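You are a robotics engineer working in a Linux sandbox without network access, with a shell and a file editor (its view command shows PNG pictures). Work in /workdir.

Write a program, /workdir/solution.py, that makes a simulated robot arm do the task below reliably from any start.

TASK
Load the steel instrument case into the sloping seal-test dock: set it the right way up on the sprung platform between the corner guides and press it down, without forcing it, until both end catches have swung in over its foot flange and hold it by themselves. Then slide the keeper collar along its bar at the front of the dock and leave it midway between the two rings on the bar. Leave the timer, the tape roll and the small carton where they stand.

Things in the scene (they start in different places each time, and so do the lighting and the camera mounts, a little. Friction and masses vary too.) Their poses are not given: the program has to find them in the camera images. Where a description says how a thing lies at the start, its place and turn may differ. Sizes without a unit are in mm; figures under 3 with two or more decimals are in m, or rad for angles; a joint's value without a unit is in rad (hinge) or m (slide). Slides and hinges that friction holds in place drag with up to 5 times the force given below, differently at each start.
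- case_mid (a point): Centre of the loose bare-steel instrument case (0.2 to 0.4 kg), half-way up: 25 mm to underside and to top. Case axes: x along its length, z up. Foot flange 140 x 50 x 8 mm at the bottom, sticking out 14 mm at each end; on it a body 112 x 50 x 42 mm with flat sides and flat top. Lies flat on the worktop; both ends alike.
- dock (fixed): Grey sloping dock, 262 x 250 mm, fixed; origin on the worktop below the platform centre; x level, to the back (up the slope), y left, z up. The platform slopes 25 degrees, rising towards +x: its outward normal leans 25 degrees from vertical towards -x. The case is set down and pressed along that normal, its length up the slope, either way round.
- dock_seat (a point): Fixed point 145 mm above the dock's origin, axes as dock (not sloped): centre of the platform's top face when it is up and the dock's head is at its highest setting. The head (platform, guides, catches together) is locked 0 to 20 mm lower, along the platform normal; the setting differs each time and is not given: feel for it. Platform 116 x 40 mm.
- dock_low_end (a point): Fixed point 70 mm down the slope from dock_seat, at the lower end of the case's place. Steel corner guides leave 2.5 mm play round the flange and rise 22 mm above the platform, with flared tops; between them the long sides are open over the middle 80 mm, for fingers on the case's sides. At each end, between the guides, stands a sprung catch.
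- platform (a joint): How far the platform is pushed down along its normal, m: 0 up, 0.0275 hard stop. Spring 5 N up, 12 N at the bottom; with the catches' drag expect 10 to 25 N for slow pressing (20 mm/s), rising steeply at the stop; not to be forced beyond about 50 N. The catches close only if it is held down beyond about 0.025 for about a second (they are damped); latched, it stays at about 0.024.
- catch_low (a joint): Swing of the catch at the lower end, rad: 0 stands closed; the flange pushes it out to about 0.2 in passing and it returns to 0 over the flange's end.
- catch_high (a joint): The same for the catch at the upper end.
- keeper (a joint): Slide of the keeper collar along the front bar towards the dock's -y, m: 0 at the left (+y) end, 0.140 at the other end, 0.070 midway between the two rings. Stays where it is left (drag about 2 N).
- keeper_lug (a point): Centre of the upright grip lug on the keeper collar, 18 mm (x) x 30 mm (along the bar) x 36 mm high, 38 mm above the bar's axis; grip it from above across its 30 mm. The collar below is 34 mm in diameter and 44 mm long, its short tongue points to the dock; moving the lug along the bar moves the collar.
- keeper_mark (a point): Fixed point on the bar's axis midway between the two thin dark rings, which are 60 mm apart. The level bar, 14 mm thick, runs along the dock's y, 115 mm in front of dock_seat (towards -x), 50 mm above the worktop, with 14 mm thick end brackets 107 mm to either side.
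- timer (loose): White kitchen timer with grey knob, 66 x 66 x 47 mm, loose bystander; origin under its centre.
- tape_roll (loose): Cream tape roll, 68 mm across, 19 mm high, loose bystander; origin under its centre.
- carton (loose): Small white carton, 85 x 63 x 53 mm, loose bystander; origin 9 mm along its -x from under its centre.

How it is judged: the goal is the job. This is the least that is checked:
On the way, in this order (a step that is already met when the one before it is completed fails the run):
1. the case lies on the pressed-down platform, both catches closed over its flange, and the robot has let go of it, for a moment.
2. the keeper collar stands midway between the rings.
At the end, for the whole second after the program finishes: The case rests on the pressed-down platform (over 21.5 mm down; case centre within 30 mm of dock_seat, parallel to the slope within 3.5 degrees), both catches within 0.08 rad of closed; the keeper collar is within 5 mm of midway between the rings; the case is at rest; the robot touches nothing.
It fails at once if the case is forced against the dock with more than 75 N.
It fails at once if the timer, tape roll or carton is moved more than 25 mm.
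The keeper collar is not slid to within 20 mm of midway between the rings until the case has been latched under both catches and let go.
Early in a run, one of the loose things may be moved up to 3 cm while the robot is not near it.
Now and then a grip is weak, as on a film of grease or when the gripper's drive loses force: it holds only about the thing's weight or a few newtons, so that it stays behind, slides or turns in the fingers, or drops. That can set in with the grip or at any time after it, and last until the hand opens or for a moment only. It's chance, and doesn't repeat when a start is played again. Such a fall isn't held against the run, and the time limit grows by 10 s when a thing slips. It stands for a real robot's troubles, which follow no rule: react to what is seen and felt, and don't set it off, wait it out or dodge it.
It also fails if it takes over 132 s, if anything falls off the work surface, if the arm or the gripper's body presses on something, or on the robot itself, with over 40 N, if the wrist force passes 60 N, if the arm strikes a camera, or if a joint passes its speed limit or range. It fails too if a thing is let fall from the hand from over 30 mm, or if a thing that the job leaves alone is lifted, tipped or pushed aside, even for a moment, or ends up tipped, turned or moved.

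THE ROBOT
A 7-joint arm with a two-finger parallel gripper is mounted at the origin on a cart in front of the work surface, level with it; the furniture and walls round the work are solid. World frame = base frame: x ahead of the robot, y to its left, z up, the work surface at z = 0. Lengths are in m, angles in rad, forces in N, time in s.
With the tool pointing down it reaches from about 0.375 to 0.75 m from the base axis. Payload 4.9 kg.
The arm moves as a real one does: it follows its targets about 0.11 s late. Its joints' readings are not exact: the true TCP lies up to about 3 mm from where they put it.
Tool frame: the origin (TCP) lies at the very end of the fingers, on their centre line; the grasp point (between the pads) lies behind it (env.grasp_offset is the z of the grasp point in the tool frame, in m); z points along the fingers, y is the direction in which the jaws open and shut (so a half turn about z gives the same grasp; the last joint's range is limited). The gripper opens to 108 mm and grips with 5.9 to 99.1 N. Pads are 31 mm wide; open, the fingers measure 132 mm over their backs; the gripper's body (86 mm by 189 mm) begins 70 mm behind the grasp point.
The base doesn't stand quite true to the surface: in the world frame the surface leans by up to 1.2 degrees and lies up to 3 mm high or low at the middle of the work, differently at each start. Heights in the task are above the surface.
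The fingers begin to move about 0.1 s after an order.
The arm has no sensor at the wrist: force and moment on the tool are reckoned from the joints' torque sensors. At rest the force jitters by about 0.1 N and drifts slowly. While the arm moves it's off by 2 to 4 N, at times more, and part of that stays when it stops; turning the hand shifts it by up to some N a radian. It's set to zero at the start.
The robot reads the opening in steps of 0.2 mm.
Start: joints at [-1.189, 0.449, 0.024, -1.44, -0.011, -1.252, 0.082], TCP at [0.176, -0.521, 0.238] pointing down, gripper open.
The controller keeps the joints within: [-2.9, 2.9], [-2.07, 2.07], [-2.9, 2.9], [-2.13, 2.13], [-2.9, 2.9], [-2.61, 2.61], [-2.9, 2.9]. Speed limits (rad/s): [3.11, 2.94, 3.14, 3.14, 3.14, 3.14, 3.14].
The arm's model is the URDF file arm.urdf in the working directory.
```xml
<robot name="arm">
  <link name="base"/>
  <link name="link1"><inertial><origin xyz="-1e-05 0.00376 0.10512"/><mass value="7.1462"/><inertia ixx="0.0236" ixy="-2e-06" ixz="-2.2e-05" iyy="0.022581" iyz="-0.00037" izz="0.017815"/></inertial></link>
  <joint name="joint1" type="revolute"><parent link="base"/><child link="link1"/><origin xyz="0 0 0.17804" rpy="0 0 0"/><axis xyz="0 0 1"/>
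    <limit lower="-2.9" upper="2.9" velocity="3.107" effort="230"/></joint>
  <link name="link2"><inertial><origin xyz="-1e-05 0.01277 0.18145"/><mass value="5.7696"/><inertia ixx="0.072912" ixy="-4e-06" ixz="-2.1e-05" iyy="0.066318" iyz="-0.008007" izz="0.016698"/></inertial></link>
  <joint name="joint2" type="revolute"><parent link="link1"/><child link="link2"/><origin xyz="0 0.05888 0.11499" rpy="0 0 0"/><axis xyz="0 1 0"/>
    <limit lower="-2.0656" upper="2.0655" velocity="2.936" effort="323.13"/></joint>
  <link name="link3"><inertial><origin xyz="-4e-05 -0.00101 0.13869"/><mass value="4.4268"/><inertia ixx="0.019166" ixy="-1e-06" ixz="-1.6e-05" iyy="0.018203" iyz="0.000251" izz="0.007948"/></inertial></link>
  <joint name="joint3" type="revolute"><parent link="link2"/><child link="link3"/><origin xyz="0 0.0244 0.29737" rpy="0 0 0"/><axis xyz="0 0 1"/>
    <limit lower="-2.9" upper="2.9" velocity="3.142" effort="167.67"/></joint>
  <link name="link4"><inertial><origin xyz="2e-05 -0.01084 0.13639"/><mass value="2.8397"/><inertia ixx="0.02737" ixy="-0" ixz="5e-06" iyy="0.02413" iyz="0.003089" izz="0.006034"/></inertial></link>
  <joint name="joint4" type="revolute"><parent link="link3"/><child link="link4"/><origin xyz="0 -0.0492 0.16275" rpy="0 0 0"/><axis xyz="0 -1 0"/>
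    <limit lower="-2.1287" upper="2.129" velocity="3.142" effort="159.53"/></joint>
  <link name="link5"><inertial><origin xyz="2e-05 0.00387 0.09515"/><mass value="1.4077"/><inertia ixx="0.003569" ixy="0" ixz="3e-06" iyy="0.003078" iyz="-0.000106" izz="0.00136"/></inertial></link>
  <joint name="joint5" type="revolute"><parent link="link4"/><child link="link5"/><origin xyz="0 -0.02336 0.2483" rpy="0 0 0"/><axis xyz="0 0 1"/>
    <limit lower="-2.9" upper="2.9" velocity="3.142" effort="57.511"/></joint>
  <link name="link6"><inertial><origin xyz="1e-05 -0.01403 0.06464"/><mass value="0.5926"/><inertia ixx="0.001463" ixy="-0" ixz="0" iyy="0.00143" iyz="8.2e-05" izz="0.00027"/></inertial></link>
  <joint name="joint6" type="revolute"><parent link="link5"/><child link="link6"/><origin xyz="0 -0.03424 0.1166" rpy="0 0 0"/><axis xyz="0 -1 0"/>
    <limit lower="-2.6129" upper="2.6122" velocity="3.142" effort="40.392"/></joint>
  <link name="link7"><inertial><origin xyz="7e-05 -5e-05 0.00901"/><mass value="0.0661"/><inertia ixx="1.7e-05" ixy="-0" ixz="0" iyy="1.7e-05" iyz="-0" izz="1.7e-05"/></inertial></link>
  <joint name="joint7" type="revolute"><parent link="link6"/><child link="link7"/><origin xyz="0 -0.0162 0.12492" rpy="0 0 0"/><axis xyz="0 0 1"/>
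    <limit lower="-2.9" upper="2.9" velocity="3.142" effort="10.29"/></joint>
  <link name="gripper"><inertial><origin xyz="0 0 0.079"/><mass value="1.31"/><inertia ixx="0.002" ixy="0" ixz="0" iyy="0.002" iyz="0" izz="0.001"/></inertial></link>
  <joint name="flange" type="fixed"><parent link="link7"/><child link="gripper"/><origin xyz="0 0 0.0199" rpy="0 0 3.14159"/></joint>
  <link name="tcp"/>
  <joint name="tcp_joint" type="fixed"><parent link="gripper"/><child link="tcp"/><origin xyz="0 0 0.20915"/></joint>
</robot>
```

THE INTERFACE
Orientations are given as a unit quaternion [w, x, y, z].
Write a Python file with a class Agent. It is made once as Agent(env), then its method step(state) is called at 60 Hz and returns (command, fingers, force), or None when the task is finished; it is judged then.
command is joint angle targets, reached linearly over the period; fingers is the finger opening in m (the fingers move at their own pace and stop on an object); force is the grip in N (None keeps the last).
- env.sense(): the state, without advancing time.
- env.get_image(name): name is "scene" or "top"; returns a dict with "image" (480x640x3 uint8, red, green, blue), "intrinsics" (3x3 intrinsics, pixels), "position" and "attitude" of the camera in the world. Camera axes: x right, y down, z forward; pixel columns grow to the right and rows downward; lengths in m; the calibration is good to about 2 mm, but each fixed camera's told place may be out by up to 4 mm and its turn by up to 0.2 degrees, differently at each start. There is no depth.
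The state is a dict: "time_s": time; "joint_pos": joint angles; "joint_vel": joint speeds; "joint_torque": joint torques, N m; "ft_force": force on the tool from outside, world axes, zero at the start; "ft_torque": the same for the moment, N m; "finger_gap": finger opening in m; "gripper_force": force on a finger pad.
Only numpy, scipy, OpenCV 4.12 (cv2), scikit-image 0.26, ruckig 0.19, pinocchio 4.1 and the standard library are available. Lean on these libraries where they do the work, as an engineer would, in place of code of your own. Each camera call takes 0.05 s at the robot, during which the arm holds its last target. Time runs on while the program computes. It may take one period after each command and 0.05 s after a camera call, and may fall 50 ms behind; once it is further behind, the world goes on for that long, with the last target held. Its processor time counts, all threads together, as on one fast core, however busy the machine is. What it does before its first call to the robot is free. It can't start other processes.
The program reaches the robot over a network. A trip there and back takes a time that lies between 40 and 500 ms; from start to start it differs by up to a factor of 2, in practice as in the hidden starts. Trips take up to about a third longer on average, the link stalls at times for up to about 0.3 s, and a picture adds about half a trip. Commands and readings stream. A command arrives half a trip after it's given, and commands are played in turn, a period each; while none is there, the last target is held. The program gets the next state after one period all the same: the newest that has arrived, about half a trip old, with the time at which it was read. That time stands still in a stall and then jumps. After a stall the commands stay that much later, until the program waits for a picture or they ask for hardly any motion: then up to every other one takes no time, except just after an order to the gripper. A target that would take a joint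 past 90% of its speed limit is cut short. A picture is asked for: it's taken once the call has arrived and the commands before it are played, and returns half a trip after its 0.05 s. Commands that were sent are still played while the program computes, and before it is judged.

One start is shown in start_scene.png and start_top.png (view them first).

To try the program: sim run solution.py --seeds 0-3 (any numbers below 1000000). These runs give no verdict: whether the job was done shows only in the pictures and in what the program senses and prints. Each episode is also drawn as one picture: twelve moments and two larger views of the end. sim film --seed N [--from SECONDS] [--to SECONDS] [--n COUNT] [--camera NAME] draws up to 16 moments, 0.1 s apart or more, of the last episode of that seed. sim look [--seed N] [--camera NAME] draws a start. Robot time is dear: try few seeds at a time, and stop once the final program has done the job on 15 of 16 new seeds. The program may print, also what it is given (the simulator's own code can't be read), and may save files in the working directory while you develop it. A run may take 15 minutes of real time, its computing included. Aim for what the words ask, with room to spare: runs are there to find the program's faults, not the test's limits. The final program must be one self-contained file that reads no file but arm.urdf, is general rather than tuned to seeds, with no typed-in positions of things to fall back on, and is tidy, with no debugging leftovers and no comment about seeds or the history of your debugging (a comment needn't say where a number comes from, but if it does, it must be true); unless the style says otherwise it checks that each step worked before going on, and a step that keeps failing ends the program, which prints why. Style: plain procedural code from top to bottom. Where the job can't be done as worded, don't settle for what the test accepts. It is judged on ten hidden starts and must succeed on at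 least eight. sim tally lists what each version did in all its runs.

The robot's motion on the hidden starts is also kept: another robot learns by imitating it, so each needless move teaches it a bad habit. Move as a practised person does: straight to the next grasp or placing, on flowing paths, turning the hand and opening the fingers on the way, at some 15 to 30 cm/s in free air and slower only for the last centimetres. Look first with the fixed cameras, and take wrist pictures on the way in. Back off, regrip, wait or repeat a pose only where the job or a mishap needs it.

View /workdir/start_scene.png

View /workdir/start_top.png

```bash
cd /workdir; ls -la; cat arm.urdf | head -50; sim --help; which sim python python3; nproc; python3 -c "import matplotlib; print(matplotlib.__version__)"
```

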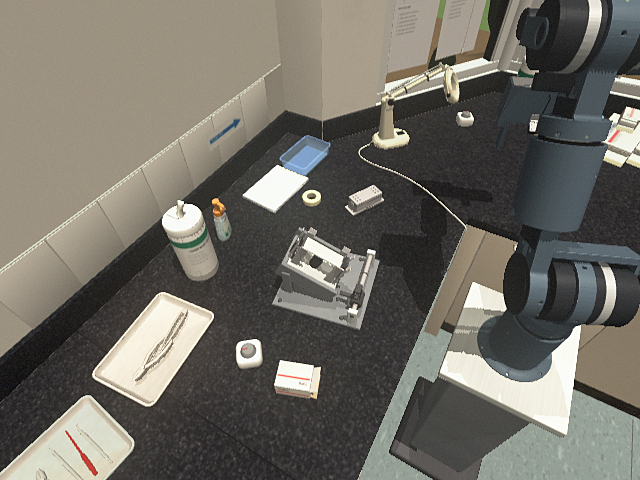

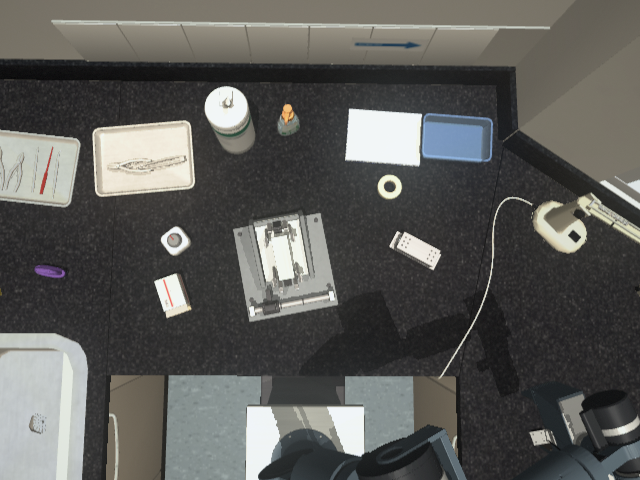

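```text
total 960
drwxr-xr-x  3 agent agent   4096 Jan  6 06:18 .
drwxr-xr-x 23 root  root    4096 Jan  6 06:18 ..
-rw-r--r--  1 agent agent   3480 Jan  1  1970 arm.urdf
drwxr-xr-x  2 agent agent   4096 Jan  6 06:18 pics
-rw-r--r--  1 agent agent 556101 Jan  1  1970 start_scene.png
-rw-r--r--  1 agent agent 406744 Jan  1  1970 start_top.png
<robot name="arm">
  <link name="base"/>
  <link name="link1"><inertial><origin xyz="-1e-05 0.00376 0.10512"/><mass value="7.1462"/><inertia ixx="0.0236" ixy="-2e-06" ixz="-2.2e-05" iyy="0.022581" iyz="-0.00037" izz="0.017815"/></inertial></link>
  <joint name="joint1" type="revolute"><parent link="base"/><child link="link1"/><origin xyz="0 0 0.17804" rpy="0 0 0"/><axis xyz="0 0 1"/>
    <limit lower="-2.9" upper="2.9" velocity="3.107" effort="230"/></joint>
  <link name="link2"><inertial><origin xyz="-1e-05 0.01277 0.18145"/><mass value="5.7696"/><inertia ixx="0.072912" ixy="-4e-06" ixz="-2.1e-05" iyy="0.066318" iyz="-0.008007" izz="0.016698"/></inertial></link>
  <joint name="joint2" type="revolute"><parent link="link1"/><child link="link2"/><origin xyz="0 0.05888 0.11499" rpy="0 0 0"/><axis xyz="0 1 0"/>
    <limit lower="-2.0656" upper="2.0655" velocity="2.936" effort="323.13"/></joint>
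  <link name="link3"><inertial><origin xyz="-4e-05 -0.00101 0.13869"/><mass value="4.4268"/><inertia ixx="0.019166" ixy="-1e-06" ixz="-1.6e-05" iyy="0.018203" iyz="0.000251" izz="0.007948"/></inertial></link>
  <joint name="joint3" type="revolute"><parent link="link2"/><child link="link3"/><origin xyz="0 0.0244 0.29737" rpy="0 0 0"/><axis xyz="0 0 1"/>
    <limit lower="-2.9" upper="2.9" velocity="3.142" effort="167.67"/></joint>
  <link name="link4"><inertial><origin xyz="2e-05 -0.01084 0.13639"/><mass value="2.8397"/><inertia ixx="0.02737" ixy="-0" ixz="5e-06" iyy="0.02413" iyz="0.003089" izz="0.006034"/></inertial></link>
  <joint name="joint4" type="revolute"><parent link="link3"/><child link="link4"/><origin xyz="0 -0.0492 0.16275" rpy="0 0 0"/><axis xyz="0 -1 0"/>
    <limit lower="-2.1287" upper="2.129" velocity="3.142" effort="159.53"/></joint>
  <link name="link5"><inertial><origin xyz="2e-05 0.00387 0.09515"/><mass value="1.4077"/><inertia ixx="0.003569" ixy="0" ixz="3e-06" iyy="0.003078" iyz="-0.000106" izz="0.00136"/></inertial></link>
  <joint name="joint5" type="revolute"><parent link="link4"/><child link="link5"/><origin xyz="0 -0.02336 0.2483" rpy="0 0 0"/><axis xyz="0 0 1"/>
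    <limit lower="-2.9" upper="2.9" velocity="3.142" effort="57.511"/></joint>
  <link name="link6"><inertial><origin xyz="1e-05 -0.01403 0.06464"/><mass value="0.5926"/><inertia ixx="0.001463" ixy="-0" ixz="0" iyy="0.00143" iyz="8.2e-05" izz="0.00027"/></inertial></link>
  <joint name="joint6" type="revolute"><parent link="link5"/><child link="link6"/><origin xyz="0 -0.03424 0.1166" rpy="0 0 0"/><axis xyz="0 -1 0"/>
    <limit lower="-2.6129" upper="2.6122" velocity="3.142" effort="40.392"/></joint>
  <link name="link7"><inertial><origin xyz="7e-05 -5e-05 0.00901"/><mass value="0.0661"/><inertia ixx="1.7e-05" ixy="-0" ixz="0" iyy="1.7e-05" iyz="-0" izz="1.7e-05"/></inertial></link>
  <joint name="joint7" type="revolute"><parent link="link6"/><child link="link7"/><origin xyz="0 -0.0162 0.12492" rpy="0 0 0"/><axis xyz="0 0 1"/>
    <limit lower="-2.9" upper="2.9" velocity="3.142" effort="10.29"/></joint>
  <link name="gripper"><inertial><origin xyz="0 0 0.079"/><mass value="1.31"/><inertia ixx="0.002" ixy="0" ixz="0" iyy="0.002" iyz="0" izz="0.001"/></inertial></link>
  <joint name="flange" type="fixed"><parent link="link7"/><child link="gripper"/><origin xyz="0 0 0.0199" rpy="0 0 3.14159"/></joint>
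  <link name="tcp"/>
  <joint name="tcp_joint" type="fixed"><parent link="gripper"/><child link="tcp"/><origin xyz="0 0 0.20915"/></joint>
</robot>usage: sim [-h] {run,look,film,tally} ...

positional arguments:
  {run,look,film,tally}

options:
  -h, --help            show this help message and exit
/bin/sim
/bin/python
/bin/python3
4
Traceback (most recent call last):
  File "<string>", line 1, in <module>
    import matplotlib; print(matplotlib.__version__)
    ^^^^^^^^^^^^^^^^^
ModuleNotFoundError: No module named 'matplotlib'
```

```bash
cd /workdir; for c in run look film tally; do sim $c --help; done; ls pics; sim tally
```

```bash
cd /workdir; python3 -c "
import cv2
a=cv2.imread('start_top.png');b=cv2.imread('start_scene.png')
a=cv2.resize(a[195:335,220:460],None,fx=6,fy=6,interpolation=cv2.INTER_CUBIC)
b=cv2.resize(b[175:340,260:400],None,fx=7,fy=7,interpolation=cv2.INTER_CUBIC)
cv2.imwrite('/tmp/a.png',a);cv2.imwrite('/tmp/b.png',b)"
```

View /tmp/a.png

View /tmp/b.png

```text
usage: sim run [-h] [--seeds SEEDS] [--film] program

positional arguments:
  program

options:
  -h, --help     show this help message and exit
  --seeds SEEDS
  --film
usage: sim look [-h] [--seed SEED] [--camera CAMERA]

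options:
  -h, --help       show this help message and exit
  --seed SEED
  --camera CAMERA
usage: sim film [-h] [--seed SEED] [--from START] [--to STOP] [--n N]
                [--camera CAMERA]

options:
  -h, --help       show this help message and exit
  --seed SEED
  --from START
  --to STOP
  --n N
  --camera CAMERA
usage: sim tally [-h] [program]

positional arguments:
  program

options:
  -h, --help  show this help message and exit
no runs yet
```

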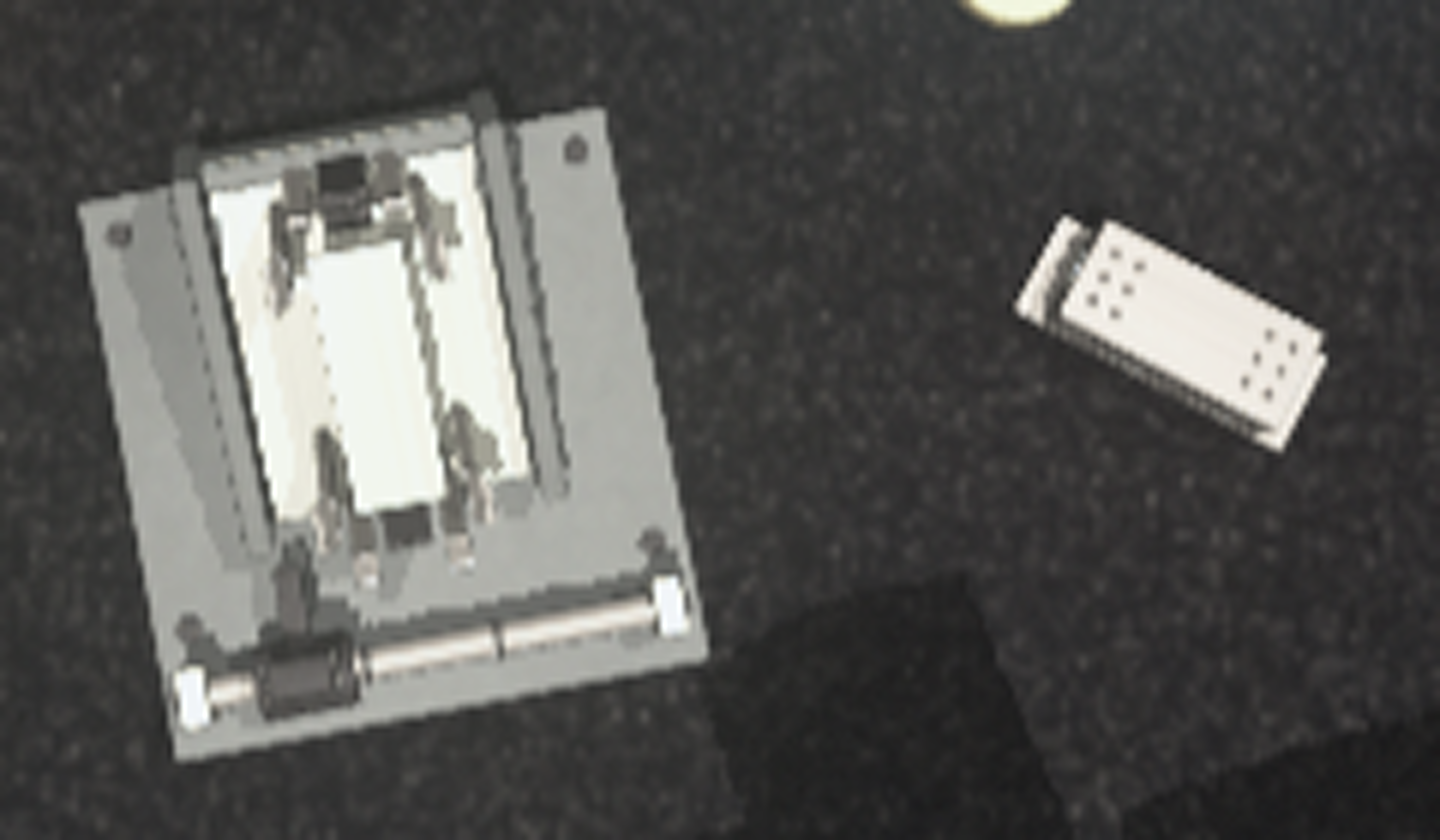

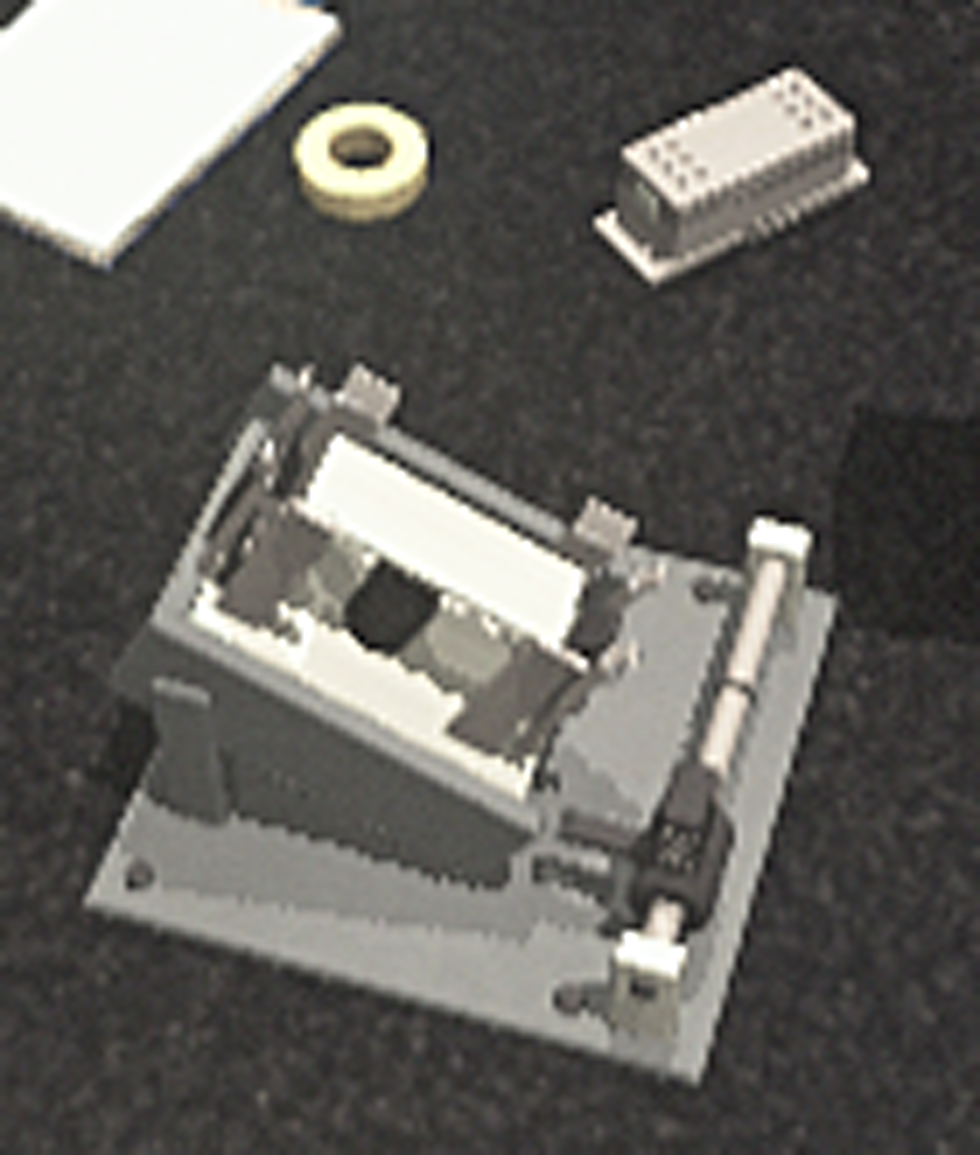

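```bash
cd /workdir; mkdir -p dev data; cat > dev/grab.py <<'E'
import numpy as np, pickle, time, os
class Agent:
    def __init__(s, env):
        s.env=env
        st=env.sense()
        print([a for a in dir(env) if not a.startswith('_')], env.grasp_offset)
        print(st)
        d={}
        for n in ('top','scene','top','scene'):
            d.setdefault(n,[]).append(env.get_image(n)); print(n, env.sense()['time_s'])
        print({k:v for k,v in d['top'][0].items() if k!='image'},{k:v for k,v in d['scene'][0].items() if k!='image'})
        i=len(os.listdir('/workdir/data'))
        pickle.dump(d,open('/workdir/data/%d.pkl'%int(time.time()*1000),'wb'))
    def step(s,st):
        return None
E
time sim run dev/grab.py --seeds 0-3; ls data pics
```

```text
seed 0: ran (2.95 s)
  peaks (forces smoothed over 0.04 s; joint_speed as a share of its limit): {'wrist_N': 0.03, 'joint_speed': 0.0}
  printed:
    ['IKError', 'get_image', 'grasp_offset', 'sense'] -0.0115
    {'time_s': 0.0, 'joint_pos': array([-1.18880949,  0.44931167,  0.02437516, -1.44056571, -0.01105273,
           -1.25237122,  0.08162687]), 'joint_vel': array([-0.00367047, -0.00155209, -0.00277587, -0.00061381,  0.00176386,
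            0.00719484,  0.00108303]), 'joint_torque': array([-2.42448670e-01, -4.36652642e+01, -2.03291623e+00,  1.49207401e+01,
           -8.53753522e-01,  4.96938846e-02,  1.39083836e-02]), 'ft_force': array([0., 0., 0.]), 'ft_torque': array([-0.00273214, -0.00176725, -0.00410957]), 'gripper_force': 0.0, 'finger_gap': 0.10751200000000001}
    top 0.2667
    scene 0.7167
    top 1.0917
    scene 1.5167
    {'intrinsics': array([[510.467555  ,   0.        , 306.53715758],
           [  0.        , 510.467555  , 238.91419952],
           [  0.        ,   0.        ,   1.        ]]), 'position': array([0.45967526, 0.02289938, 1.41943127]), 'attitude': array([-0.03819637,  0.70751969, -0.70495301,  0.03159394])} {'intrinsics': array([[381.6590347 ,   0.        , 316.45861895],
           [  0.        , 381.6590347 , 236.8642307 ],
           [  0.        ,   0.        ,   1.        ]]), 'position': array([0.21717264, 0.63169248, 0.93903783]), 'attitude': array([ 0.09107274, -0.21659049,  0.9124919 , -0.3348923 ])}
seed 1: ran (3.52 s)
  peaks (forces smoothed over 0.04 s; joint_speed as a share of its limit): {'wrist_N': 0.02, 'joint_speed': 0.0}
  printed:
    ['IKError', 'get_image', 'grasp_offset', 'sense'] -0.0115
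    {'time_s': 0.0, 'joint_pos': array([-1.18880906,  0.4499363 ,  0.02434234, -1.44025518, -0.01105263,
           -1.25232514,  0.08159276]), 'joint_vel': array([-0.00324387, -0.00013418,  0.00390489,  0.00407095,  0.00212677,
            0.00169199,  0.00135918]), 'joint_torque': array([ 5.91774223e-01, -3.98074729e+01, -1.70844221e+00,  1.65744246e+01,
           -7.74725428e-01,  3.76551992e-02,  1.40094585e-02]), 'ft_force': array([0., 0., 0.]), 'ft_torque': array([ 0.00405537, -0.00927849,  0.00274514]), 'gripper_force': 0.0, 'finger_gap': 0.10751200000000001}
    top 0.3917
    scene 0.9167
    top 1.4417
    scene 1.9917
    {'intrinsics': array([[510.467555  ,   0.        , 306.53715758],
           [  0.        , 510.467555  , 238.91419952],
           [  0.        ,   0.        ,   1.        ]]), 'position': array([0.48485924, 0.02880347, 1.41532859]), 'attitude': array([ 0.01742662, -0.70006142,  0.71348546, -0.02342672])} {'intrinsics': array([[381.6590347 ,   0.        , 316.45861895],
           [  0.        , 381.6590347 , 236.8642307 ],
           [  0.        ,   0.        ,   1.        ]]), 'position': array([0.24766205, 0.66093297, 0.93874742]), 'attitude': array([ 0.08569152, -0.24809887,  0.90449097, -0.33615472])}
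seed 2: ran (3.18 s)
  peaks (forces smoothed over 0.04 s; joint_speed as a share of its limit): {'wrist_N': 0.04, 'joint_speed': 0.0}
  printed:
    ['IKError', 'get_image', 'grasp_offset', 'sense'] -0.0115
    {'time_s': 0.0, 'joint_pos': array([-1.18876612,  0.44932781,  0.02436384, -1.44056791, -0.01106577,
           -1.25231291,  0.08160408]), 'joint_vel': array([ 0.002278  ,  0.00119411,  0.00237055, -0.00268059,  0.00251691,
            0.00072906,  0.00032847]), 'joint_torque': array([-4.32150294e-01, -4.36135146e+01, -2.12319976e+00,  1.49293021e+01,
           -8.64743951e-01,  5.32828754e-02, -2.40826282e-03]), 'ft_force': array([0., 0., 0.]), 'ft_torque': array([ 0.00102133,  0.00532834, -0.00290202]), 'gripper_force': 0.0, 'finger_gap': 0.10751200000000001}
    top 0.3
    scene 0.7917
    top 1.2583
    scene 1.7333
    {'intrinsics': array([[510.467555  ,   0.        , 306.53715758],
           [  0.        , 510.467555  , 238.91419952],
           [  0.        ,   0.        ,   1.        ]]), 'position': array([4.40885097e-01, 7.07181531e-04, 1.43913066e+00]), 'attitude': array([ 0.04093117, -0.69557912,  0.71671681, -0.02848416])} {'intrinsics': array([[381.6590347 ,   0.        , 316.45861895],
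           [  0.        , 381.6590347 , 236.8642307 ],
           [  0.        ,   0.        ,   1.        ]]), 'position': array([0.20950301, 0.62710741, 0.94656574]), 'attitude': array([ 0.09210861, -0.23919467,  0.90760612, -0.33249518])}
seed 3: ran (3.58 s)
  peaks (forces smoothed over 0.04 s; joint_speed as a share of its limit): {'wrist_N': 0.03, 'joint_speed': 0.0}
  printed:
    ['IKError', 'get_image', 'grasp_offset', 'sense'] -0.0115
    {'time_s': 0.0, 'joint_pos': array([-1.18877533,  0.44993832,  0.02435256, -1.44024189, -0.01102117,
           -1.25233023,  0.08160957]), 'joint_vel': array([ 3.15625380e-04,  2.25185666e-03, -7.80656619e-04, -1.72916793e-03,
            8.77159739e-05, -1.58369290e-03,  2.73272874e-05]), 'joint_torque': array([-7.95853180e-01, -4.01185041e+01, -2.38504671e+00,  1.64813890e+01,
           -9.00021926e-01,  1.31291036e-02,  1.66487975e-02]), 'ft_force': array([0., 0., 0.]), 'ft_torque': array([-0.00269902, -0.00375213, -0.00573766]), 'gripper_force': 0.0, 'finger_gap': 0.10751200000000001}
    top 0.4083
    scene 0.9417
    top 1.4417
    scene 2.1
    {'intrinsics': array([[510.467555  ,   0.        , 306.53715758],
           [  0.        , 510.467555  , 238.91419952],
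           [  0.        ,   0.        ,   1.        ]]), 'position': array([0.43297913, 0.01188263, 1.43065472]), 'attitude': array([ 0.03951982, -0.7015927 ,  0.71074222, -0.03242482])} {'intrinsics': array([[381.6590347 ,   0.        , 316.45861895],
           [  0.        , 381.6590347 , 236.8642307 ],
           [  0.        ,   0.        ,   1.        ]]), 'position': array([0.2030492 , 0.64600295, 0.93802358]), 'attitude': array([ 0.09516012, -0.24698378,  0.90317416, -0.3379645 ])}
4 run
data:
1799216363002.pkl
1799216363124.pkl
1799216363203.pkl
1799216363429.pkl

pics:

real	0m18.986s
user	0m0.043s
sys	0m0.000s
```

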